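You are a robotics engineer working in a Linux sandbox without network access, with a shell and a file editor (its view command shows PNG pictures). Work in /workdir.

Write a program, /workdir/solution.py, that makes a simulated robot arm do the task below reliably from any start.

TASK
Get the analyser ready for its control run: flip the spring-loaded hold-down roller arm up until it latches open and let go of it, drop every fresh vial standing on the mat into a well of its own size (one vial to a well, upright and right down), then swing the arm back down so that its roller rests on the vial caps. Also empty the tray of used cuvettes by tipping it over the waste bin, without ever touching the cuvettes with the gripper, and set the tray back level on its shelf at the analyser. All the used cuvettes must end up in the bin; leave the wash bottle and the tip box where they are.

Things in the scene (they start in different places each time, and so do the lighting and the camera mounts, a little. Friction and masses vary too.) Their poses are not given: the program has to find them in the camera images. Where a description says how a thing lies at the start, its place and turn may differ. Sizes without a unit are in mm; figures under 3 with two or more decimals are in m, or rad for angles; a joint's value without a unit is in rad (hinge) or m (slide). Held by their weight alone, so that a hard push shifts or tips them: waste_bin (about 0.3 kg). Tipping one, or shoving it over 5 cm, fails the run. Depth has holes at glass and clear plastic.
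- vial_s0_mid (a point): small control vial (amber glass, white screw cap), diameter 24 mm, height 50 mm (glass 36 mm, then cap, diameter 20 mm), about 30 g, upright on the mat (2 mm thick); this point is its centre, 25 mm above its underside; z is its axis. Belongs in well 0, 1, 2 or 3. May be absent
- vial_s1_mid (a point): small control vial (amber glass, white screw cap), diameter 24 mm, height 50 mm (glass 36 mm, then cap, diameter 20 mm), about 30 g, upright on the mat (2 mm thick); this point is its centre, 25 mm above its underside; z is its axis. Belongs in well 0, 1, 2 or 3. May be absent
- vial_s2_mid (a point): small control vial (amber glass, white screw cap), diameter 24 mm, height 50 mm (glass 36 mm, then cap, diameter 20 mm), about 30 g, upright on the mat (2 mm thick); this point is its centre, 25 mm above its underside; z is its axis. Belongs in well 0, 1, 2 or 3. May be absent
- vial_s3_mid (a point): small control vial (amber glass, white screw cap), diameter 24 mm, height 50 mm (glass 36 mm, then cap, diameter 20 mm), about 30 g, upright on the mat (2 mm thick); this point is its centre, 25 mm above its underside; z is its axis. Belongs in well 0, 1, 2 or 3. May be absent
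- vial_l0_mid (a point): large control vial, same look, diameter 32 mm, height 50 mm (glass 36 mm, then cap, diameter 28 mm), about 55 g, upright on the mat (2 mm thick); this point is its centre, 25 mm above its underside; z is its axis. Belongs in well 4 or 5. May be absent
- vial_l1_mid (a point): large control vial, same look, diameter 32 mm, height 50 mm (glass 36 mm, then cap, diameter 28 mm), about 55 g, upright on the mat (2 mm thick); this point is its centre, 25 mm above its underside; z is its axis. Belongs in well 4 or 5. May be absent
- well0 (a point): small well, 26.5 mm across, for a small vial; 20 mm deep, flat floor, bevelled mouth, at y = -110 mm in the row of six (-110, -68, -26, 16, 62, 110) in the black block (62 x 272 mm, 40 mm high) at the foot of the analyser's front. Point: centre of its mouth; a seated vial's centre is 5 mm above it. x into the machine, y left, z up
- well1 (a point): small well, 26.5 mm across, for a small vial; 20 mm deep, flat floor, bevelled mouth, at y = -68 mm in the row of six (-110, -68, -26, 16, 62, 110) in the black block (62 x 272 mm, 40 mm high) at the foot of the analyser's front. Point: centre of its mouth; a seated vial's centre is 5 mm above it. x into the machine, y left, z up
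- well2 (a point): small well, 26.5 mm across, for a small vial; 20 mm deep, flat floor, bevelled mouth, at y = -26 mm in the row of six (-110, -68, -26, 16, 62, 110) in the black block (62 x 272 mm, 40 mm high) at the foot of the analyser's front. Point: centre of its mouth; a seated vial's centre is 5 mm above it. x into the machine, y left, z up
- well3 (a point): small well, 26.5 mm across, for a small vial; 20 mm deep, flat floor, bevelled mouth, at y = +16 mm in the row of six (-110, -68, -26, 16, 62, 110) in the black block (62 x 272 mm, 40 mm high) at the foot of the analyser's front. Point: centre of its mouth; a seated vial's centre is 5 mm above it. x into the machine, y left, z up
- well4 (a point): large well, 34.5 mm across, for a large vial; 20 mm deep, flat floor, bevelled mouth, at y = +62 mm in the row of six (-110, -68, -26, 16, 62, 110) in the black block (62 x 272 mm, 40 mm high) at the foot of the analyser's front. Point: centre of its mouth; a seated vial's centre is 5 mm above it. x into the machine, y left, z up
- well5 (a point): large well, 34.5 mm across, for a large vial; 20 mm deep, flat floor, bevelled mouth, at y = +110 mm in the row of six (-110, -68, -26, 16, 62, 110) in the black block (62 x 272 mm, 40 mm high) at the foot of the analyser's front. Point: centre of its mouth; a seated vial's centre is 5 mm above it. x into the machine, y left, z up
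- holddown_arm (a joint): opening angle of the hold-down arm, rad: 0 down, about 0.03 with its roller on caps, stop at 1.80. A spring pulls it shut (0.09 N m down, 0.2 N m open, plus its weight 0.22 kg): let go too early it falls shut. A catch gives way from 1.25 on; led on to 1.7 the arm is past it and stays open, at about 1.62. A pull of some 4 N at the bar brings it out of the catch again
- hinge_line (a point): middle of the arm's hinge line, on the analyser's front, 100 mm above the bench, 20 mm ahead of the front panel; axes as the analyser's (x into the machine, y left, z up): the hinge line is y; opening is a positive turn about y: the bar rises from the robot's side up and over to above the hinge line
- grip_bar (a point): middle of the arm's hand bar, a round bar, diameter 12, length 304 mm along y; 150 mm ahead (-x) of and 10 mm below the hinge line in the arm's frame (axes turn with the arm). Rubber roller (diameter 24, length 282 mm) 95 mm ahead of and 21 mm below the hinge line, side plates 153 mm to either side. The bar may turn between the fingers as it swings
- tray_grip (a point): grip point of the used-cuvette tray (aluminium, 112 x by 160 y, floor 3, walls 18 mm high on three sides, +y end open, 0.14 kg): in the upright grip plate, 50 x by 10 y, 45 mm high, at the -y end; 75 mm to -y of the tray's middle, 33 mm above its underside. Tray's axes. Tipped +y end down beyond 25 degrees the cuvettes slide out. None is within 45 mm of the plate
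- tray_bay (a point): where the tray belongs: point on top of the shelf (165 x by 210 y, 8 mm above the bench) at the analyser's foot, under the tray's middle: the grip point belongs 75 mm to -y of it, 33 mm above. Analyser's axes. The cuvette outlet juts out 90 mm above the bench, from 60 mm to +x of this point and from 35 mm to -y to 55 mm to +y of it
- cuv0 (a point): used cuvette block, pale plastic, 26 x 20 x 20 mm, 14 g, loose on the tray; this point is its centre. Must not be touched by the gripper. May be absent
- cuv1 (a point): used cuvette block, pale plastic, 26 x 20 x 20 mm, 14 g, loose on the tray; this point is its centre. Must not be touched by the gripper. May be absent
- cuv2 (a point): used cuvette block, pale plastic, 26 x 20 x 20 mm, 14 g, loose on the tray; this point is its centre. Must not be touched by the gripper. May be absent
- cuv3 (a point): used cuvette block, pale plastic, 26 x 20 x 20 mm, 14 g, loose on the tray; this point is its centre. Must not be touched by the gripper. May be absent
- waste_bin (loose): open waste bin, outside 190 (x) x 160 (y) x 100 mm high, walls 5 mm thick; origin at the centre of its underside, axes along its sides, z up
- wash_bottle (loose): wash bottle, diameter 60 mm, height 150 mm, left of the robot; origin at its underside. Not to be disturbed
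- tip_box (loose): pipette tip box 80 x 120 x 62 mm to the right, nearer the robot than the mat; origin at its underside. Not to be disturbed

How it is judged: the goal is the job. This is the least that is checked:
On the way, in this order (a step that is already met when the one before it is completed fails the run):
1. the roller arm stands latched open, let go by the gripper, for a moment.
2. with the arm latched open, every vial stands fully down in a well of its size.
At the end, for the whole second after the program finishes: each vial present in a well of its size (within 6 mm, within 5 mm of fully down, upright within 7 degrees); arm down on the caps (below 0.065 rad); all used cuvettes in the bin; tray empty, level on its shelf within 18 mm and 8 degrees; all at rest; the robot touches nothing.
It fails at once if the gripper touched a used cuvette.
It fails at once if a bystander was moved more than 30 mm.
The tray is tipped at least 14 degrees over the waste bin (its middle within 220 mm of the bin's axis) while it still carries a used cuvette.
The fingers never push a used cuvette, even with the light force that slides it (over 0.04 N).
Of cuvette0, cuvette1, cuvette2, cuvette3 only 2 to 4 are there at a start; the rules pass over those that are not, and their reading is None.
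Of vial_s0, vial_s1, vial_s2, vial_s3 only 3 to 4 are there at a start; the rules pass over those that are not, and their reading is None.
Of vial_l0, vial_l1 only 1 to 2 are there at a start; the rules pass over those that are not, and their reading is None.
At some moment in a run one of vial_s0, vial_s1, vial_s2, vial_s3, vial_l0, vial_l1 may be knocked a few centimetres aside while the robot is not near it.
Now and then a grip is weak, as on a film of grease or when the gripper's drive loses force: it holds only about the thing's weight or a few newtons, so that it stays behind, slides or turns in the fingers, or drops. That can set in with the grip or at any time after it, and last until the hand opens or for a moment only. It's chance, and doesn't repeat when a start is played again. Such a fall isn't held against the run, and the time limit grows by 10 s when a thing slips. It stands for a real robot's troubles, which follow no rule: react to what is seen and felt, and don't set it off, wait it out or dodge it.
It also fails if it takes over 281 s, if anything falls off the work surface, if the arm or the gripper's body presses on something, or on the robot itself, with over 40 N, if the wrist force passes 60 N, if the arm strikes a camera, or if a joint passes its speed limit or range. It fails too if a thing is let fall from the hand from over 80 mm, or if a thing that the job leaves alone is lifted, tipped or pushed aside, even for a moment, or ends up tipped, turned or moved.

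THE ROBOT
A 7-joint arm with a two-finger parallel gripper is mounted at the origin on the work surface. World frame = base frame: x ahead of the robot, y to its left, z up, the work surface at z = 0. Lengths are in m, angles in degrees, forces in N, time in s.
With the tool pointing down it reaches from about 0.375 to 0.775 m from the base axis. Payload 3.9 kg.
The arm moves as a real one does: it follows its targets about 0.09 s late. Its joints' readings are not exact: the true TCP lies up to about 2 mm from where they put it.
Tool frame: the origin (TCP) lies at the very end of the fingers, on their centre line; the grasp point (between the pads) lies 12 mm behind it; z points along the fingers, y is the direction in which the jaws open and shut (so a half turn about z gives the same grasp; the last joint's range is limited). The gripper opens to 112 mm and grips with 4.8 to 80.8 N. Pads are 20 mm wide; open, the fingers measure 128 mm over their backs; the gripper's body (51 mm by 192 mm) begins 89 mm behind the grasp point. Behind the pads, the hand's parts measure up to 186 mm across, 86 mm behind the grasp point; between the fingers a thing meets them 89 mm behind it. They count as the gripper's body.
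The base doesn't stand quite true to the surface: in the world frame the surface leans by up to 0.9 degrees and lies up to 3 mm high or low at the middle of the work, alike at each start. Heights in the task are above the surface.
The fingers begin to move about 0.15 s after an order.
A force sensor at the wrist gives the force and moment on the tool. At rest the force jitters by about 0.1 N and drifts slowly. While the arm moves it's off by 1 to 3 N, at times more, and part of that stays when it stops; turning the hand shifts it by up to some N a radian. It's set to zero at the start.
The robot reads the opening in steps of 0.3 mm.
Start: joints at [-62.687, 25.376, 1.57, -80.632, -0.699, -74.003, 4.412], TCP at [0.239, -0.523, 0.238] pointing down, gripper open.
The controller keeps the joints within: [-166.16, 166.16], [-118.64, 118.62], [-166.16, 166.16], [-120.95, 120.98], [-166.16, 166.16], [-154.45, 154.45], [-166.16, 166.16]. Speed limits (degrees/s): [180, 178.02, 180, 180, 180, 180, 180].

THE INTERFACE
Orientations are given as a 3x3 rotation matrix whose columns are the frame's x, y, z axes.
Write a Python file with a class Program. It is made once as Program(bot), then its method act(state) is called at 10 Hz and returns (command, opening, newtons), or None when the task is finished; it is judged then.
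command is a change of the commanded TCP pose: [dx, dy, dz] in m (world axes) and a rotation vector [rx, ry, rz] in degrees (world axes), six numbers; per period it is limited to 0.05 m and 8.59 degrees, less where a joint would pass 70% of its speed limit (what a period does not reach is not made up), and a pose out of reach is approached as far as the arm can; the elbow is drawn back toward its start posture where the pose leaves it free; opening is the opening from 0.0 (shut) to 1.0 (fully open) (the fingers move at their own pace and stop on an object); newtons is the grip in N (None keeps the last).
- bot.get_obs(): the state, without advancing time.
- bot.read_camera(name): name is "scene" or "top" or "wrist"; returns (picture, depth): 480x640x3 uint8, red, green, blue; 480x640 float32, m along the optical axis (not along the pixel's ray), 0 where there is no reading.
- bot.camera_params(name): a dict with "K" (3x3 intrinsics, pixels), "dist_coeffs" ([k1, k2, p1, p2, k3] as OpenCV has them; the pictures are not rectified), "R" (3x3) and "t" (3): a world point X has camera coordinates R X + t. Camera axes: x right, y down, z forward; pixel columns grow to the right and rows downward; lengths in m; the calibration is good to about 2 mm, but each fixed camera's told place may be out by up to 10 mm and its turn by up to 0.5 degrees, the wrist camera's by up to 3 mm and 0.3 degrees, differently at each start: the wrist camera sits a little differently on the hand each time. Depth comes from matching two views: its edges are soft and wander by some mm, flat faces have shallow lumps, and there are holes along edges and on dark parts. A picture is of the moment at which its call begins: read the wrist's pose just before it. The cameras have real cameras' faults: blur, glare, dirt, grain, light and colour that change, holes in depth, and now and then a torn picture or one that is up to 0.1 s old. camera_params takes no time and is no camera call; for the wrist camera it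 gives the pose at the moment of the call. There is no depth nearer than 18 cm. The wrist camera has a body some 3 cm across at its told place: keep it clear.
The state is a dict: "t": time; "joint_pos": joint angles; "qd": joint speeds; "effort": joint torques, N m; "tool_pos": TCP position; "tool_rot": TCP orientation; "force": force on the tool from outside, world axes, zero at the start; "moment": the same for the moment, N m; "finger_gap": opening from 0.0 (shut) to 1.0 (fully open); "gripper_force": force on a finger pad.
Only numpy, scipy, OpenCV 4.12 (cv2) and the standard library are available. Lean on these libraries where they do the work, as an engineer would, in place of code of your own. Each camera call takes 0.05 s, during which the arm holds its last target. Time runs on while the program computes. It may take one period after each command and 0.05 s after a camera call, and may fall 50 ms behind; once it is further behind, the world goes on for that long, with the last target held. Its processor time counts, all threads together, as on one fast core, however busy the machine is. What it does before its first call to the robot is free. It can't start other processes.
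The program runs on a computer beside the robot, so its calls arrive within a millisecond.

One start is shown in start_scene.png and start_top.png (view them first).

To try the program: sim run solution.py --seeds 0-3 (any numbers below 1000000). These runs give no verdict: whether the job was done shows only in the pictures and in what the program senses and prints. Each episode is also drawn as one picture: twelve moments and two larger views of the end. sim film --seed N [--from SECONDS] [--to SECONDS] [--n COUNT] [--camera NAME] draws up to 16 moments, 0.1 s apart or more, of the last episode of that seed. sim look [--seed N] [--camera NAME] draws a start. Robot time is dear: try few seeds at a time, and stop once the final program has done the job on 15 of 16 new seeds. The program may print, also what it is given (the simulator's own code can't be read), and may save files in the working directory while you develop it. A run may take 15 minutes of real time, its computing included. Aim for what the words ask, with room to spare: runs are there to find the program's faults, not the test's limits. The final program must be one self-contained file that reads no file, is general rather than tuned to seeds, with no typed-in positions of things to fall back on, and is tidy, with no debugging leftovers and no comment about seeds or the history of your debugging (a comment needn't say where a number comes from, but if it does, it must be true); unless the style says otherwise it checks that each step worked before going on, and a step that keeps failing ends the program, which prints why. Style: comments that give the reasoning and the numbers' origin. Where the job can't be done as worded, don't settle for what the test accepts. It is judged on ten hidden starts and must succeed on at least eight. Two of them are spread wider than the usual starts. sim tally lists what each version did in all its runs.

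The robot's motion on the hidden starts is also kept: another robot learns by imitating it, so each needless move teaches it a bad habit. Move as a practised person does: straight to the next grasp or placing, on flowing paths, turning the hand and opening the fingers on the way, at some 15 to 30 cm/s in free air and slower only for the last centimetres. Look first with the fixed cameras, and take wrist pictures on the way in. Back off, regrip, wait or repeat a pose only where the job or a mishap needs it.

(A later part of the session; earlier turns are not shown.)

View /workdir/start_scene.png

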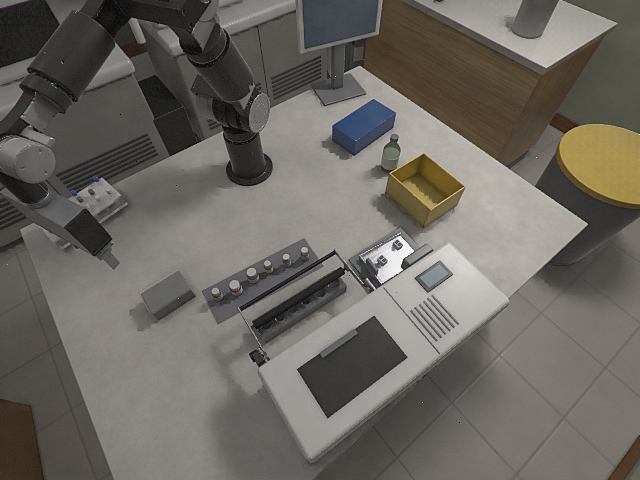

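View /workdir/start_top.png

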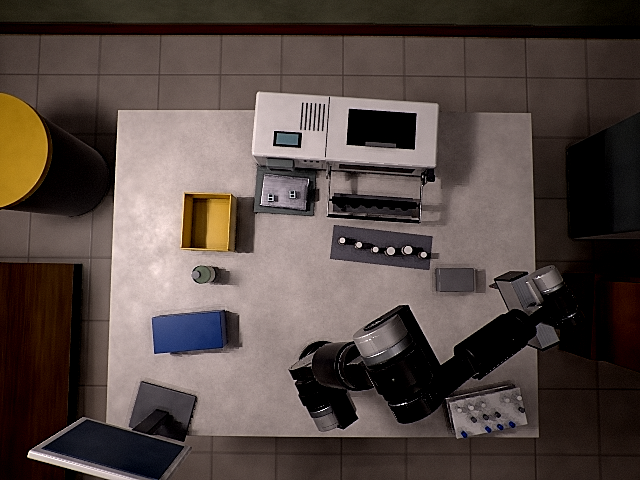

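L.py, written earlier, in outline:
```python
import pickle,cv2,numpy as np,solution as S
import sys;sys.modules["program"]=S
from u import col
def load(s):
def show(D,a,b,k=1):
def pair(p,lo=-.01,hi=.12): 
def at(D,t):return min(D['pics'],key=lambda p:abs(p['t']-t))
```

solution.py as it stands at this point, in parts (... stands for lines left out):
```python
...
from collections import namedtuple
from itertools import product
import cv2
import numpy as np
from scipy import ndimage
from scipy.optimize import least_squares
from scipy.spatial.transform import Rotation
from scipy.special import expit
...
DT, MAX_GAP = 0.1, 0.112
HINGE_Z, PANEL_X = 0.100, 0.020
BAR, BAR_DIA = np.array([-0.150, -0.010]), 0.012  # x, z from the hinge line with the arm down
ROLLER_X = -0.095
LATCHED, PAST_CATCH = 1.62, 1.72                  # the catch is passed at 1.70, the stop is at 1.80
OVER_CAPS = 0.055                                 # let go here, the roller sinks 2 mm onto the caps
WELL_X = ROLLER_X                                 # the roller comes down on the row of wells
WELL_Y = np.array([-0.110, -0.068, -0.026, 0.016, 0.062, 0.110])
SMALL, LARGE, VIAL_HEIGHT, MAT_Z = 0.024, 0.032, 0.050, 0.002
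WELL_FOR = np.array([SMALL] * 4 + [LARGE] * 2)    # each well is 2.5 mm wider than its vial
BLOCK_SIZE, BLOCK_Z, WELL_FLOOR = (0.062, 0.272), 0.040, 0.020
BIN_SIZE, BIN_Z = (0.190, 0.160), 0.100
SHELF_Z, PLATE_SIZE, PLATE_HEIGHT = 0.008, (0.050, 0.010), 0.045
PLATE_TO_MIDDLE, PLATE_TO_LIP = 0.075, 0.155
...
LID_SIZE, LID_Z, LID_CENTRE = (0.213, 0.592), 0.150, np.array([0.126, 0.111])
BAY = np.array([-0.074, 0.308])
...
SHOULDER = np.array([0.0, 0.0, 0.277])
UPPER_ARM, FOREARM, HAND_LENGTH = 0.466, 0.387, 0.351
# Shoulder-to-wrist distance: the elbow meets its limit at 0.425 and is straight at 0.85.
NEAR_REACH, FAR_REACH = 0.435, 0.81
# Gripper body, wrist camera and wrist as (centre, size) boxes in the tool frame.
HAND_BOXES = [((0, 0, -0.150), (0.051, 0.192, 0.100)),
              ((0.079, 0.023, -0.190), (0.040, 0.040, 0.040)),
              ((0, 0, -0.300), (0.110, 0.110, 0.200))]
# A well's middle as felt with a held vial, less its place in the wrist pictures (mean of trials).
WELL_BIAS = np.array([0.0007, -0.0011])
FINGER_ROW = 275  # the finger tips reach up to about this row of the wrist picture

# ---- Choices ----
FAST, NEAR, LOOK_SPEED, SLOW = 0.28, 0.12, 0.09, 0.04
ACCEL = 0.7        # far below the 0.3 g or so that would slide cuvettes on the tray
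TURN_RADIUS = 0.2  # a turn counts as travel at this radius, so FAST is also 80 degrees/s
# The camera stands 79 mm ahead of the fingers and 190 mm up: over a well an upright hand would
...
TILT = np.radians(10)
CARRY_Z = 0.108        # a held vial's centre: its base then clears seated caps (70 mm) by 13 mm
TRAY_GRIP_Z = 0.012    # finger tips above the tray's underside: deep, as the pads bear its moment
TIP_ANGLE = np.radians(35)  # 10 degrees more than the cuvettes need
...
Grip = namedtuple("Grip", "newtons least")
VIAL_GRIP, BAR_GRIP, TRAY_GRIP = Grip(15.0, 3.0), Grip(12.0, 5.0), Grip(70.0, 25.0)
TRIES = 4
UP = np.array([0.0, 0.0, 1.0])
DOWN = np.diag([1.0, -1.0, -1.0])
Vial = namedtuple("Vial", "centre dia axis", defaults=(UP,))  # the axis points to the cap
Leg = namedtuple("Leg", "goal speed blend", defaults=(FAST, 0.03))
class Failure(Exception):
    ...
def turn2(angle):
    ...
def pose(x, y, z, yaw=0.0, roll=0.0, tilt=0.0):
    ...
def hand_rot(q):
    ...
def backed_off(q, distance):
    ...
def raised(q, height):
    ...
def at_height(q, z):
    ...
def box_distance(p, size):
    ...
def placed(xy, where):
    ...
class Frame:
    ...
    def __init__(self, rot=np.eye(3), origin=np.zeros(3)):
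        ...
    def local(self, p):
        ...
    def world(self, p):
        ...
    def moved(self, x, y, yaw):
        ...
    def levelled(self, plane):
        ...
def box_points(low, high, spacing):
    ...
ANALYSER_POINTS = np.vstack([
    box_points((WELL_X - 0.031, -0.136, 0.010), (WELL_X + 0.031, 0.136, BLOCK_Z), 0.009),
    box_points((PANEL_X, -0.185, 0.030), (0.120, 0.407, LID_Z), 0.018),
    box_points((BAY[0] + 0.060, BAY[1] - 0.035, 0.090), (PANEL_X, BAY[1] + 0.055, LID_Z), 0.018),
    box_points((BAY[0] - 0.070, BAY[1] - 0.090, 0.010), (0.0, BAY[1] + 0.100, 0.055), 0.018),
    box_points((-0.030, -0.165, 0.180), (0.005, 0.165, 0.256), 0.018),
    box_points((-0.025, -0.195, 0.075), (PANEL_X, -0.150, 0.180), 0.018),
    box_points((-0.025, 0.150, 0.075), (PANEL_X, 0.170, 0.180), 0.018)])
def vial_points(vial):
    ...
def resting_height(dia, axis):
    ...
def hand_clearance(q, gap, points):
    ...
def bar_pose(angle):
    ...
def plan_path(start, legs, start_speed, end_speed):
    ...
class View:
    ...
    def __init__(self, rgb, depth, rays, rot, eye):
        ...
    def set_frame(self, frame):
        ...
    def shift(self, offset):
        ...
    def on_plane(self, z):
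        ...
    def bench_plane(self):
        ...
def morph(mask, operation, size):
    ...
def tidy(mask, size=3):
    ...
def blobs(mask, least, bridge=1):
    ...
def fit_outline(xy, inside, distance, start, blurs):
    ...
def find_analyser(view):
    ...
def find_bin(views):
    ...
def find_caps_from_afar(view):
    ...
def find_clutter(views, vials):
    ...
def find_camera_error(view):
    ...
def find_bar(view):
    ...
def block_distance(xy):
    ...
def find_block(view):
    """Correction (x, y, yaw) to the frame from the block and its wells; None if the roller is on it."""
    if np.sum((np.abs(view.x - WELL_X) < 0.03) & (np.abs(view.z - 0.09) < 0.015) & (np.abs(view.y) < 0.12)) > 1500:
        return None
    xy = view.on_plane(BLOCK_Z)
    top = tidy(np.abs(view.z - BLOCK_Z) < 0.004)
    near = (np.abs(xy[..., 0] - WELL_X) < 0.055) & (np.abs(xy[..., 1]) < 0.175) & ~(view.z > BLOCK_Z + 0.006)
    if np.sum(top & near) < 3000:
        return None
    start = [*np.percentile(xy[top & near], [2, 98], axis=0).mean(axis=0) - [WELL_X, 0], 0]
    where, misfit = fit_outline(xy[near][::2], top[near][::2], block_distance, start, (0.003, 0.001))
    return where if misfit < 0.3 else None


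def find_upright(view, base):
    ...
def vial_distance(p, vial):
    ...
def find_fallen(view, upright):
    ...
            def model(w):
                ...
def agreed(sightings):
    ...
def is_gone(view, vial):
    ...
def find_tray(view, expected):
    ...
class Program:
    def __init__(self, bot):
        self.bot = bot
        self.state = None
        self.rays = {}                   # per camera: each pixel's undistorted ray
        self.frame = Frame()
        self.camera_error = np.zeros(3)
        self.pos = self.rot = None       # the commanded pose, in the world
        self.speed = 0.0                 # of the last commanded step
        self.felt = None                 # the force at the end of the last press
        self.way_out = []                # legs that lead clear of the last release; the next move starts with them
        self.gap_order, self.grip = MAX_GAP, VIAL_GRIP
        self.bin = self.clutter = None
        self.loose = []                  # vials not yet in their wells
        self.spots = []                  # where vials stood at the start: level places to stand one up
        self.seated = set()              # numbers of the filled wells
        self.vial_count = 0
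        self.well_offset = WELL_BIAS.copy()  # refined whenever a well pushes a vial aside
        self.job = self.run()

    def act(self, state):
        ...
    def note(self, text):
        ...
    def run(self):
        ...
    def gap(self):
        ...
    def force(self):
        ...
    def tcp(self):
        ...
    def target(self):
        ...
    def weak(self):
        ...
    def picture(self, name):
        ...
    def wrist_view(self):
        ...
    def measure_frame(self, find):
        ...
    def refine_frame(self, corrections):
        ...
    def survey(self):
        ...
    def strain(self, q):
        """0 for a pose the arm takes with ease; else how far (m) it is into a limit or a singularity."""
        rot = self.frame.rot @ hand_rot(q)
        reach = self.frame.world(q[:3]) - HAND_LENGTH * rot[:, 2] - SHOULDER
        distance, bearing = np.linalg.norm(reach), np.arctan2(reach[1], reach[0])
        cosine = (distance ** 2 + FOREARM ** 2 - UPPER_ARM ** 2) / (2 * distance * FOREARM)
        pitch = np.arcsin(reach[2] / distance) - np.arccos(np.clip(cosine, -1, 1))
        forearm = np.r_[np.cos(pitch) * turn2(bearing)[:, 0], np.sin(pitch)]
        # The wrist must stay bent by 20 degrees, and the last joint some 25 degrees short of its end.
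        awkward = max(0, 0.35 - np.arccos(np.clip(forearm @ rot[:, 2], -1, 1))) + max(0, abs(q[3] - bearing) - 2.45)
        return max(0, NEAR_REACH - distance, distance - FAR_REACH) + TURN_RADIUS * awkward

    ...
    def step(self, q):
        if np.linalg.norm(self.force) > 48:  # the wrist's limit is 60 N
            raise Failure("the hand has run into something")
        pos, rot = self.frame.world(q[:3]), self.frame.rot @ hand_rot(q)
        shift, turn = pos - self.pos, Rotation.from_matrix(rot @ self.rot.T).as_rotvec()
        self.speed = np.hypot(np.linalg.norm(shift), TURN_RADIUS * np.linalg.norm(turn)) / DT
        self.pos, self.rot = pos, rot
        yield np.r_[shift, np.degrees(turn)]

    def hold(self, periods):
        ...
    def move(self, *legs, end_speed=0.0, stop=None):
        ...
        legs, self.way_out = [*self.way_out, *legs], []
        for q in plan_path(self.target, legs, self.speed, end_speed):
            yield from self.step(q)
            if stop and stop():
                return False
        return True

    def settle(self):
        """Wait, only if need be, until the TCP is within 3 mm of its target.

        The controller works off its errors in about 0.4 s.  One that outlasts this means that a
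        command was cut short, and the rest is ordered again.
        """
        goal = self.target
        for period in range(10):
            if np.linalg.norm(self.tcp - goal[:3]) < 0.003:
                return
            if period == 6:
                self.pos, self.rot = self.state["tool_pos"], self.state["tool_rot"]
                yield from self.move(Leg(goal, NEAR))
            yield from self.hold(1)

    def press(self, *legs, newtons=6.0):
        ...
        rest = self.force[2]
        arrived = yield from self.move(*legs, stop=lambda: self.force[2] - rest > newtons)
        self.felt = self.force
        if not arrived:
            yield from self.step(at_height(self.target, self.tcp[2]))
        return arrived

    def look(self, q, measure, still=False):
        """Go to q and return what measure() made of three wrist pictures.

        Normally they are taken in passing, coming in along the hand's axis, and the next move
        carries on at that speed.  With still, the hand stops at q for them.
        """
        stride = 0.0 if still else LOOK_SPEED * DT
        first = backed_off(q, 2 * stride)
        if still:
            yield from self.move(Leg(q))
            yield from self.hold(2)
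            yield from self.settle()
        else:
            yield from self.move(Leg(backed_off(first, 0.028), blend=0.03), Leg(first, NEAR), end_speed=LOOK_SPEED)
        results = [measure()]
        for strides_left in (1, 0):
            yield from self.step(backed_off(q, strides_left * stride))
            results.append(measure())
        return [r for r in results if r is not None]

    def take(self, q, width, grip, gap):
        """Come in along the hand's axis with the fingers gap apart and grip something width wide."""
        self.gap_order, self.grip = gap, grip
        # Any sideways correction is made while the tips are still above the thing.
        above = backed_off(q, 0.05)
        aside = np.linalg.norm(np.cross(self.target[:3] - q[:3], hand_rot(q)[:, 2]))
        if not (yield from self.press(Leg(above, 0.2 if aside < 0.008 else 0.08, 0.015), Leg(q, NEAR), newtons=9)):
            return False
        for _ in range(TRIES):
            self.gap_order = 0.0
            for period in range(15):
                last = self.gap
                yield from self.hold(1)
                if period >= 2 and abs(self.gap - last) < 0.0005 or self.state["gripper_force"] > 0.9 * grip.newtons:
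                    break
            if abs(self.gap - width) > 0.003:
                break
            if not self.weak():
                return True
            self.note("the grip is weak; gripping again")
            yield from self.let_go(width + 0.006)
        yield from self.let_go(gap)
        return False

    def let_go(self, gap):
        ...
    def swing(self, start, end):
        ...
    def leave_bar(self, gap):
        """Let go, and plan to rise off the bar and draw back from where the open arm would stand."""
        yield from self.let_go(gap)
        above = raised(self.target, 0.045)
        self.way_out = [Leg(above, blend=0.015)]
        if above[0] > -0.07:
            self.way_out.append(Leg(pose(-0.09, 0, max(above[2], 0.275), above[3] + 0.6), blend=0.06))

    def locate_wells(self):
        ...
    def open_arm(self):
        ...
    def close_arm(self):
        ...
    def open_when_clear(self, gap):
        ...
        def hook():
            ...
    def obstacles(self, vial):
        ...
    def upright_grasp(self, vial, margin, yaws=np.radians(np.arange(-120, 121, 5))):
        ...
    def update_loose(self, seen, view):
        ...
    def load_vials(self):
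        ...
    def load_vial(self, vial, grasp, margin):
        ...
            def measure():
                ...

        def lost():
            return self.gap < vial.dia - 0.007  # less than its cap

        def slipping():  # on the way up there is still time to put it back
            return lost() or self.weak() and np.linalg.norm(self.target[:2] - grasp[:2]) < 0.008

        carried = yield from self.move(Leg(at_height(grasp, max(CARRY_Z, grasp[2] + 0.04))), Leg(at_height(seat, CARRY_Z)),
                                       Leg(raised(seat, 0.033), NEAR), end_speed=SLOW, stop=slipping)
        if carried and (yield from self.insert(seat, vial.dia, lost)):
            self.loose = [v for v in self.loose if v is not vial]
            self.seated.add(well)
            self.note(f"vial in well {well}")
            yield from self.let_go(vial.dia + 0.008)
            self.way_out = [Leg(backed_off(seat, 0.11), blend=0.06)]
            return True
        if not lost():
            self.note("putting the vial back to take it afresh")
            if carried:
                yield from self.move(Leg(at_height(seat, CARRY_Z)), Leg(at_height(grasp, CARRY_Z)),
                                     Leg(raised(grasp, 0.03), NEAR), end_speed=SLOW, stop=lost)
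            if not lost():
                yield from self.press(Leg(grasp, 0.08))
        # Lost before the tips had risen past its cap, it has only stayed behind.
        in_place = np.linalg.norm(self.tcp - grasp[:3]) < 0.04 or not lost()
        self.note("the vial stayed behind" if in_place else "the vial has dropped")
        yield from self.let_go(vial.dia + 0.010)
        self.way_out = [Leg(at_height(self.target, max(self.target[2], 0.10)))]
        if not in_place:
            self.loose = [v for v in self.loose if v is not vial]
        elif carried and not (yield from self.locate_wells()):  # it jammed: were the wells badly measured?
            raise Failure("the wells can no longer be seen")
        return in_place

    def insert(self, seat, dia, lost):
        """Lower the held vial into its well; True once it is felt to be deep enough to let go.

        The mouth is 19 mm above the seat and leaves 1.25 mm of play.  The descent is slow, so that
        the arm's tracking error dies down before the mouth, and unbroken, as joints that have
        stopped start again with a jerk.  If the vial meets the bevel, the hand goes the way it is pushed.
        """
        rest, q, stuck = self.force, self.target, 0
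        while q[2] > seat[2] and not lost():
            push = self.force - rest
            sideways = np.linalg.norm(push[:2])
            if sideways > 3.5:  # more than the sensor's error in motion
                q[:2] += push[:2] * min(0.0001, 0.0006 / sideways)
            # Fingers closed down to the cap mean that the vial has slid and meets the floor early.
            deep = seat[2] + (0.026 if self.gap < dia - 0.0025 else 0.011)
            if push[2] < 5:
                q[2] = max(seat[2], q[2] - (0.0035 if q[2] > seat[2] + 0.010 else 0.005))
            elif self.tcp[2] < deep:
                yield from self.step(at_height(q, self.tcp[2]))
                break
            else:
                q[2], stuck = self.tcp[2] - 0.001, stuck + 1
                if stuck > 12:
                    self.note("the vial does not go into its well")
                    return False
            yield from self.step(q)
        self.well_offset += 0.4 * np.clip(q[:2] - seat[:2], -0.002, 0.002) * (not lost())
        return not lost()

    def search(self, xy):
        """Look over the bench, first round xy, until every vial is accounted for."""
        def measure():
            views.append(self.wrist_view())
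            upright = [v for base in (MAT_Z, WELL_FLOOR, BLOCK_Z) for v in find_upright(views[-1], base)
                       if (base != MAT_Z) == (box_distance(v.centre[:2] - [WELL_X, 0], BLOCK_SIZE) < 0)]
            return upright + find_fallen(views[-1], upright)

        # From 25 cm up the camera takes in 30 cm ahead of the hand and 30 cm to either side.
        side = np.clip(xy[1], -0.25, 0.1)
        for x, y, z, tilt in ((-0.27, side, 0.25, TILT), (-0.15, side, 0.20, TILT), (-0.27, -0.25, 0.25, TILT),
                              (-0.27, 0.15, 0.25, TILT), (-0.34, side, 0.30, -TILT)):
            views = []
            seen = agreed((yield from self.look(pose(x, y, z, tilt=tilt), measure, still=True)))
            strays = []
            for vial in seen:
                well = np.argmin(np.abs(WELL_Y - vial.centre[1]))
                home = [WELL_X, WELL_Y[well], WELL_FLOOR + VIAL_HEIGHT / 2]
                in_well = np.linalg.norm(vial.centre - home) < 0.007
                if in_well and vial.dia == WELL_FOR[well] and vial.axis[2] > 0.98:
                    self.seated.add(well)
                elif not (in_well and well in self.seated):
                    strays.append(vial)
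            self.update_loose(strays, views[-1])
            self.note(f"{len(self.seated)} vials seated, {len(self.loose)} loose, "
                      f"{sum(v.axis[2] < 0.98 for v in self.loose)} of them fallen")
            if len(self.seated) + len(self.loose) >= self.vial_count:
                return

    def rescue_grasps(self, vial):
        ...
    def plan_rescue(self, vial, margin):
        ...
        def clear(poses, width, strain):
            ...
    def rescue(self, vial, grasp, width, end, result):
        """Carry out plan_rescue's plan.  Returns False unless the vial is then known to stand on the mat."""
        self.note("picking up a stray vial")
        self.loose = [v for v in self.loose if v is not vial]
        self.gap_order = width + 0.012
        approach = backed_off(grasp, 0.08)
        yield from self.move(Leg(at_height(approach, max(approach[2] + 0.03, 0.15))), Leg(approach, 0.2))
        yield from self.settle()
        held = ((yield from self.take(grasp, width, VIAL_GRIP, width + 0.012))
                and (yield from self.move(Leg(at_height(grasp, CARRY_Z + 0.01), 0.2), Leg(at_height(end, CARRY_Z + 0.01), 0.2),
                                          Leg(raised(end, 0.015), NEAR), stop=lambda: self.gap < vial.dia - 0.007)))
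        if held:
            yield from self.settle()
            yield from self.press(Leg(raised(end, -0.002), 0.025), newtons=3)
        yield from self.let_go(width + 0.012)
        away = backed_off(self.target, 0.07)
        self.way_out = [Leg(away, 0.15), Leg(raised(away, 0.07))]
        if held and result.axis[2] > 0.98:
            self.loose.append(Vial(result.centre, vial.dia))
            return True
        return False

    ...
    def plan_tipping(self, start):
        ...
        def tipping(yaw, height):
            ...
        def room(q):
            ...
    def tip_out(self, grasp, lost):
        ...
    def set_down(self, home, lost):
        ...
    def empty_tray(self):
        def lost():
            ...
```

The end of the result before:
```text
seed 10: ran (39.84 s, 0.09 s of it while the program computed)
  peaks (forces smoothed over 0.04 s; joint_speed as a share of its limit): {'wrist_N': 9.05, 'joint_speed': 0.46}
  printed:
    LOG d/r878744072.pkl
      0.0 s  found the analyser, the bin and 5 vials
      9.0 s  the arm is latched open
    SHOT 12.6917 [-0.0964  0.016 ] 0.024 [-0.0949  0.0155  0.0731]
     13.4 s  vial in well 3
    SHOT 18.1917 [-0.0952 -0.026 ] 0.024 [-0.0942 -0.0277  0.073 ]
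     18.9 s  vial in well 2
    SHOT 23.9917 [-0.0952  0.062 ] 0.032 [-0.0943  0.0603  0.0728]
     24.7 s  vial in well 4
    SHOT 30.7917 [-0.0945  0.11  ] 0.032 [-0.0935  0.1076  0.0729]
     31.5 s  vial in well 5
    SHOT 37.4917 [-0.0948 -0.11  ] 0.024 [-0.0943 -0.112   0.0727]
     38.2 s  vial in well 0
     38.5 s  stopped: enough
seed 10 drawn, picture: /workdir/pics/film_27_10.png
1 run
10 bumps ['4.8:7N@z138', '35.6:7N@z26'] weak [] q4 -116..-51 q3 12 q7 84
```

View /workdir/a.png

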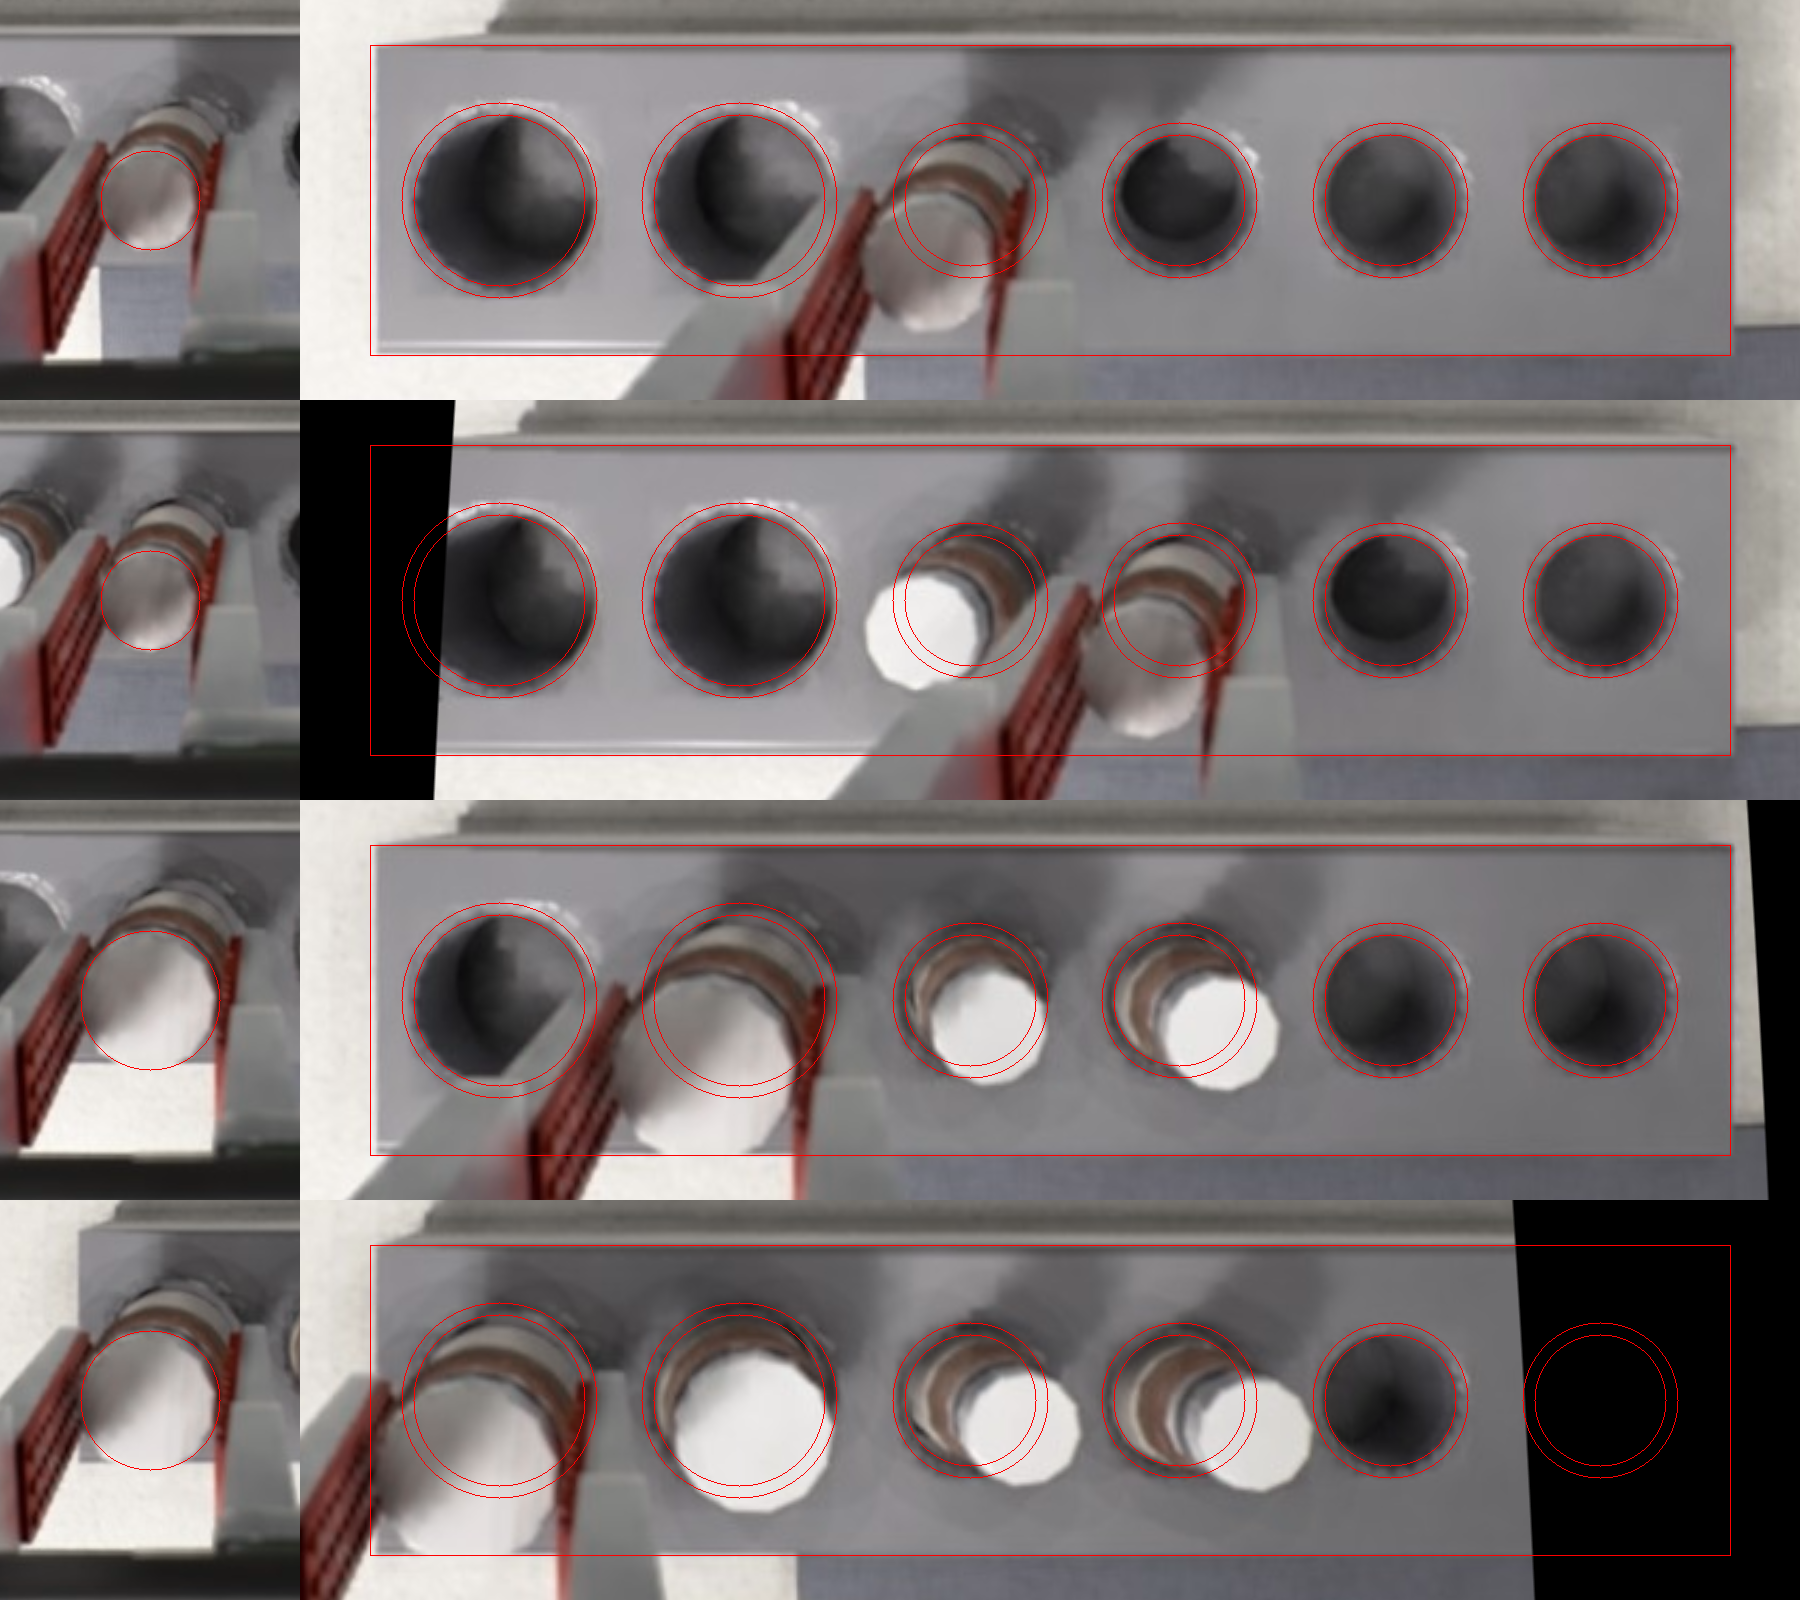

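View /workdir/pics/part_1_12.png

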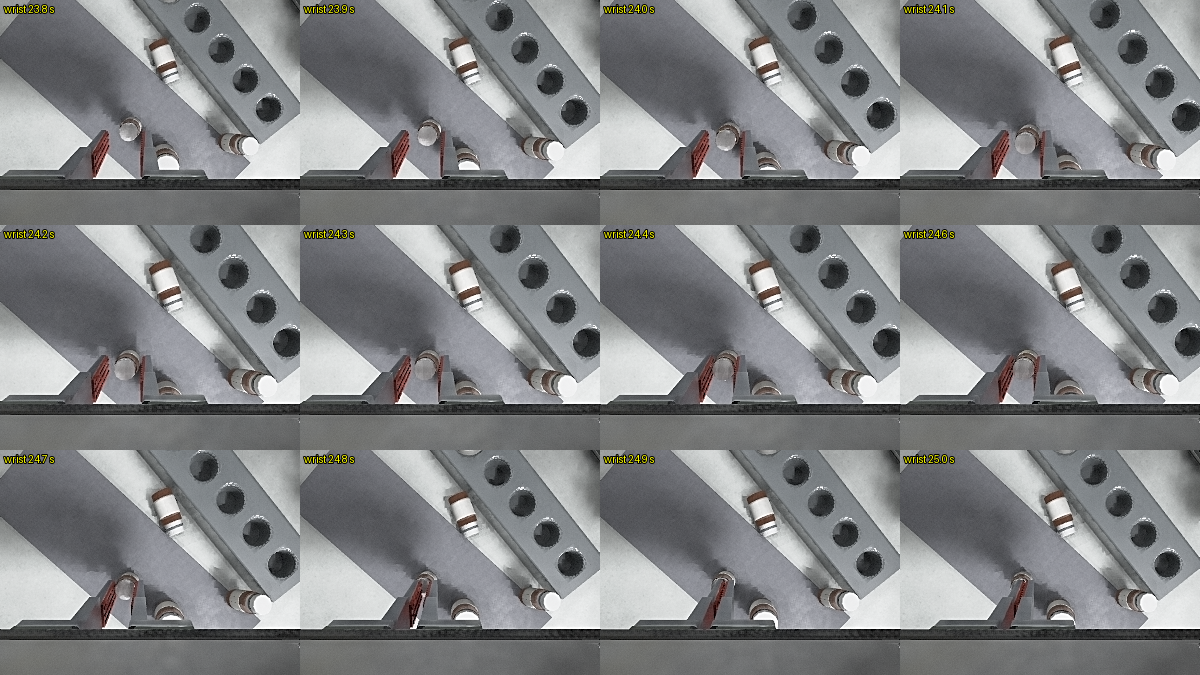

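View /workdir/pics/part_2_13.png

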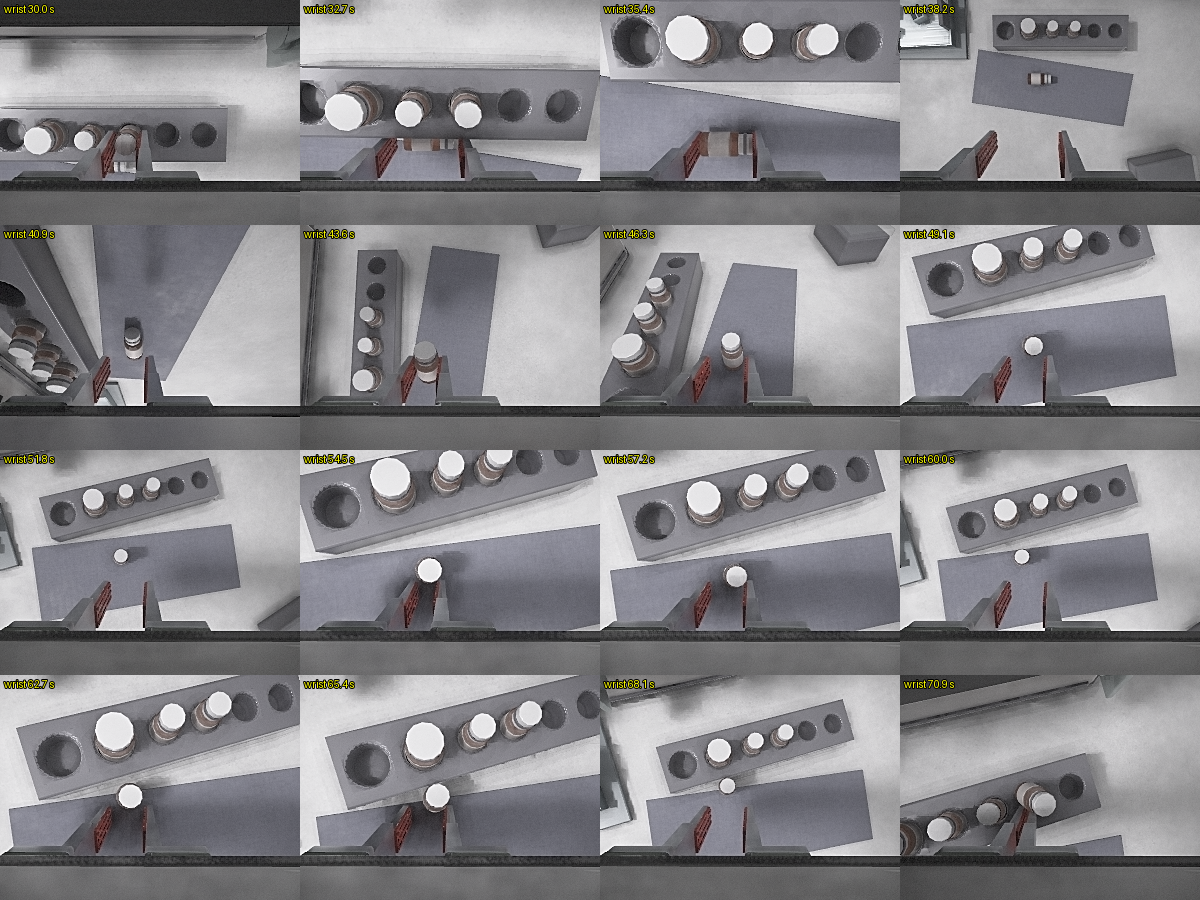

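```bash
cd /workdir; python3 - <<'E'
exec(open('ed.py').read())
span("# A well's middle as felt","FINGER_ROW =","""# Aim at the wells this far off their measured place.  y: where their middles were felt to be with a
# held vial.  x: the arm runs about 0.8 mm ahead of its target while descending there.
WELL_BIAS = np.array([-0.0007, -0.0010])
""")
span("    def insert(self","    def search(self",'''    def insert(self, seat, dia, lost):
        """Lower the held vial into its well; True once it is felt to be deep enough to let go.

        The mouth is 19 mm above the seat and leaves 1.25 mm of play.  The descent is slow, so that
        the arm's tracking error dies down before the mouth, and unbroken, as joints that have
        stopped start again with a jerk.  If the vial meets the bevel, the hand goes the way of the
        first push it feels; later ones are mostly friction.
        """
        aim = seat.copy()
        for _ in range(TRIES - 1):
            rest, q, way, stuck = self.force, self.target, None, 0
            while q[2] > seat[2] and stuck < 7:
                if lost():
                    return False
                push = self.force - rest
                sideways = np.linalg.norm(push[:2])
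                # Fingers closed down to the cap mean that the vial has slid and meets the floor early.
                deep = seat[2] + (0.026 if self.gap < dia - 0.0025 else 0.012)
                if push[2] < 5:
                    q[2] = max(seat[2], q[2] - (0.0035 if q[2] > seat[2] + 0.010 else 0.0045))
                    if sideways > 3.5:  # more than the sensor's error in motion: rubbing on the wall
                        q[:2] += 0.0004 * push[:2] / sideways
                elif self.tcp[2] < deep:
                    yield from self.step(at_height(q, self.tcp[2]))
                    break
                else:
                    way = push[:2] / max(sideways, 1.0) if way is None else way
                    q, stuck = at_height(q, self.tcp[2] - 0.001) + pose(*0.0006 * way, 0), stuck + 1
                yield from self.step(q)
            if stuck < 7:
                self.well_offset += 0.3 * np.clip(q[:2] - seat[:2], -0.002, 0.002)
                return not lost()
            self.note("the vial has caught on the well's mouth")
            aim[:2] += 0.002 * way
            yield from self.move(Leg(raised(aim, 0.038), 0.08))
        return False

''')
span("        carried = yield from self.move(Leg(at_height(grasp, max(CARRY_Z","        # Lost before the tips",'''        carried = yield from self.move(Leg(raised(grasp, 0.012), 0.08), Leg(at_height(grasp, max(CARRY_Z, grasp[2] + 0.04))),
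                                       Leg(at_height(seat, CARRY_Z)), Leg(raised(seat, 0.033), NEAR),
                                       end_speed=SLOW, stop=slipping)
        if carried:
            yield from self.find_pose_again()
            if (yield from self.insert(seat, vial.dia, lost)):
                self.loose = [v for v in self.loose if v is not vial]
                self.seated.add(well)
                self.note(f"vial in well {well}")
                yield from self.let_go(vial.dia + 0.008)
                self.way_out = [Leg(backed_off(seat, 0.11), blend=0.06)]
                return True
        yield from self.halt()
        if not lost():
            self.note("putting the vial back to take it afresh")
            if carried:
                yield from self.move(Leg(at_height(seat, CARRY_Z)), Leg(at_height(grasp, CARRY_Z)),
                                     Leg(raised(grasp, 0.03), NEAR), end_speed=SLOW, stop=lost)
            if not lost():
                yield from self.press(Leg(grasp, SLOW), stop=lost)
''')
rep("in_place = np.linalg.norm(self.tcp - grasp[:3]) < 0.04 or not lost()","in_place = np.linalg.norm(self.tcp - grasp[:3]) < 0.05 or not lost()")
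rep("# Lost before the tips had risen past its cap, it has only stayed behind.","# Lost when the tips had barely cleared its cap, it has only stayed behind.")
span("    def settle(self","    def look(self",'''    def halt(self):
        """Stop, and go no lower: fingers that have shut on nothing must not come down on what they lost."""
        yield from self.step(at_height(self.target, max(self.target[2], self.tcp[2] + 0.005)))
        yield from self.hold(2)

    def find_pose_again(self):
        """If commands may have been cut short, see where the arm has got to and order the rest again."""
        if self.adrift:
            goal = self.target
            yield from self.hold(4)  # the controller works off its own errors in about 0.4 s
            self.pos, self.rot, self.adrift = self.state["tool_pos"], self.state["tool_rot"], False
            yield from self.move(Leg(goal, NEAR))

    def press(self, *legs, newtons=6.0, stop=None):
        """Move down along the legs; on meeting something, take the pressure off and return False."""
        rest = self.force[2]
        arrived = yield from self.move(*legs, stop=lambda: self.force[2] - rest > newtons or stop and stop())
        self.felt = self.force
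        if not arrived:
            yield from self.step(at_height(self.target, self.tcp[2]))
        return arrived

''')
rep('''        stride = 0.0 if still else LOOK_SPEED * DT
        first = backed_off(q, 2 * stride)
        if still:
            yield from self.move(Leg(q))
            yield from self.hold(2)
            yield from self.settle()
        else:
            yield from self.move(Leg(backed_off(first, 0.028), blend=0.03), Leg(first, NEAR), end_speed=LOOK_SPEED)
''','''        stride = 0.0 if still else LOOK_SPEED * DT
        first = backed_off(q, 2 * stride)
        if still:
            yield from self.move(Leg(q))
            yield from self.hold(2)
        else:
            yield from self.move(Leg(backed_off(first, 0.028), blend=0.03), Leg(first, NEAR), end_speed=LOOK_SPEED)
        yield from self.find_pose_again()
''')
s=s.replace("self.settle()","self.find_pose_again()")
rep('''            raise Failure("the hand has run into something")
''','''            raise Failure("the hand has run into something")
        # The controller drops what it cannot do at 126 degrees/s of a joint, or near a joint's end.
        self.adrift |= np.abs(self.state["qd"]).max() > 115 or abs(self.state["joint_pos"][6]) > 164
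''')
rep("        self.felt = None  ","        self.adrift = False              # whether the controller's target may differ from pos and rot\n        self.felt = None  ")
rep('''        yield from self.let_go(gap)
        return False
''','''        self.adrift = True
        yield from self.let_go(gap)
        return False
''')
rep('''Leg(q, NEAR), newtons=9)):
            return False''','''Leg(q, NEAR), newtons=9)):
            self.adrift = True
            return False''')
rep('''        yield from self.move(Leg(at_height(approach, max(approach[2] + 0.03, 0.15))), Leg(approach, 0.2))
''','''        yield from self.move(Leg(at_height(approach, max(approach[2] + 0.03, 0.15)), 0.2), Leg(approach, 0.2))
''')
rep('''newtons=3)
        yield from self.let_go(width + 0.012)''','''newtons=3)
        else:
            yield from self.halt()
        yield from self.let_go(width + 0.012)''')
rep("The wrist must stay bent by 20 degrees","The wrist must stay bent by 10 degrees");rep("max(0, 0.35 - np.arccos","max(0, 0.17 - np.arccos")
rep('''    if np.sum(top & near) < 3000:
        return None
    start = [*np.percentile(xy[top & near], [2, 98], axis=0).mean(axis=0) - [WELL_X, 0], 0]
''','''    if np.sum(top & near) < 3000:
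        return None
    ends = np.percentile(xy[top & near], [1, 99], axis=0)
    if np.ptp(ends[:, 1]) < BLOCK_SIZE[1] - 0.03:  # with an end unseen, the fit could be a whole well out
        return None
    start = [*ends.mean(axis=0) - [WELL_X, 0], 0]
''')
save()
E
cat > sweep.py <<'E'
from L import *
import time
D=load(11);p=S.Program(None);it=iter(D['pics']);p.picture=lambda n:next(it)['v'];p.state=D['log'][0]['st'];p.survey();p.frame=D['pics'][11]['F']
rng=np.random.default_rng(0);p.seated={1,3,4}
for x,z in((-.3,.012),(-.25,.014),(-.2,.014),(-.165,.014),(-.14,.012),(-.095,.052),(-.07,.052),(-.05,.012),(-.03,.012),(-.008,.012)):
    o='';t=time.time()
    for y in(-.2,-.11,-.026,.11):
        o+=' '
        for az in range(0,360,45):
            a=np.radians(az);v=S.Vial(np.array([x,y,z]),.024,np.array([np.cos(a),np.sin(a),0]))
            pts=S.vial_points(v)
            if z<.03 and ((S.box_distance(pts[:,:2]-[-.095,0],S.BLOCK_SIZE)<0).any() or pts[:,0].max()>.02) or z>.03 and abs(y)>.13:o+='-';continue
            p.loose=[v];r=p.plan_rescue(v,.0015) or p.plan_rescue(v,-.002)
            o+='.' if not r else 'U' if r[3].axis[2]>.98 else 'e' if r[1]>.04 else 'm'
    print(x,o,round((time.time()-t)/32,2))
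E
python3 sweep.py
```

```text
  0.0 s  found the analyser, the bin and 4 vials
-0.3  eUmeemUm mUmmmUUU mUmmmmUU mUUmmmUU 0.07
-0.25  mmmmmUUU mmmmmUUU mmmmmmUU mUUmmmUm 0.07
-0.2  mmUmmUUm mmUmmUUm mmUmmUUm mmUmmmUm 0.08
-0.165  mmUmmUUm mmUmmUUm mmUmmUUm mmUmmmUm 0.07
-0.14  mmUmmUUm --e---e- --e---e- --e---e- 0.05
-0.095  -------- mm.emU.e mm.mmm.m meUm.e.m 0.25
-0.07  -------- mm.emU.e mm.emU.e mmeUmUem 0.17
-0.05  mmeeUUee --.---.- --.---.- --.---.- 0.08
-0.03  mmme.Ume ........ ........ ........ 0.28
-0.008  .mme.Ume m...U... ........ ........ 0.26
```

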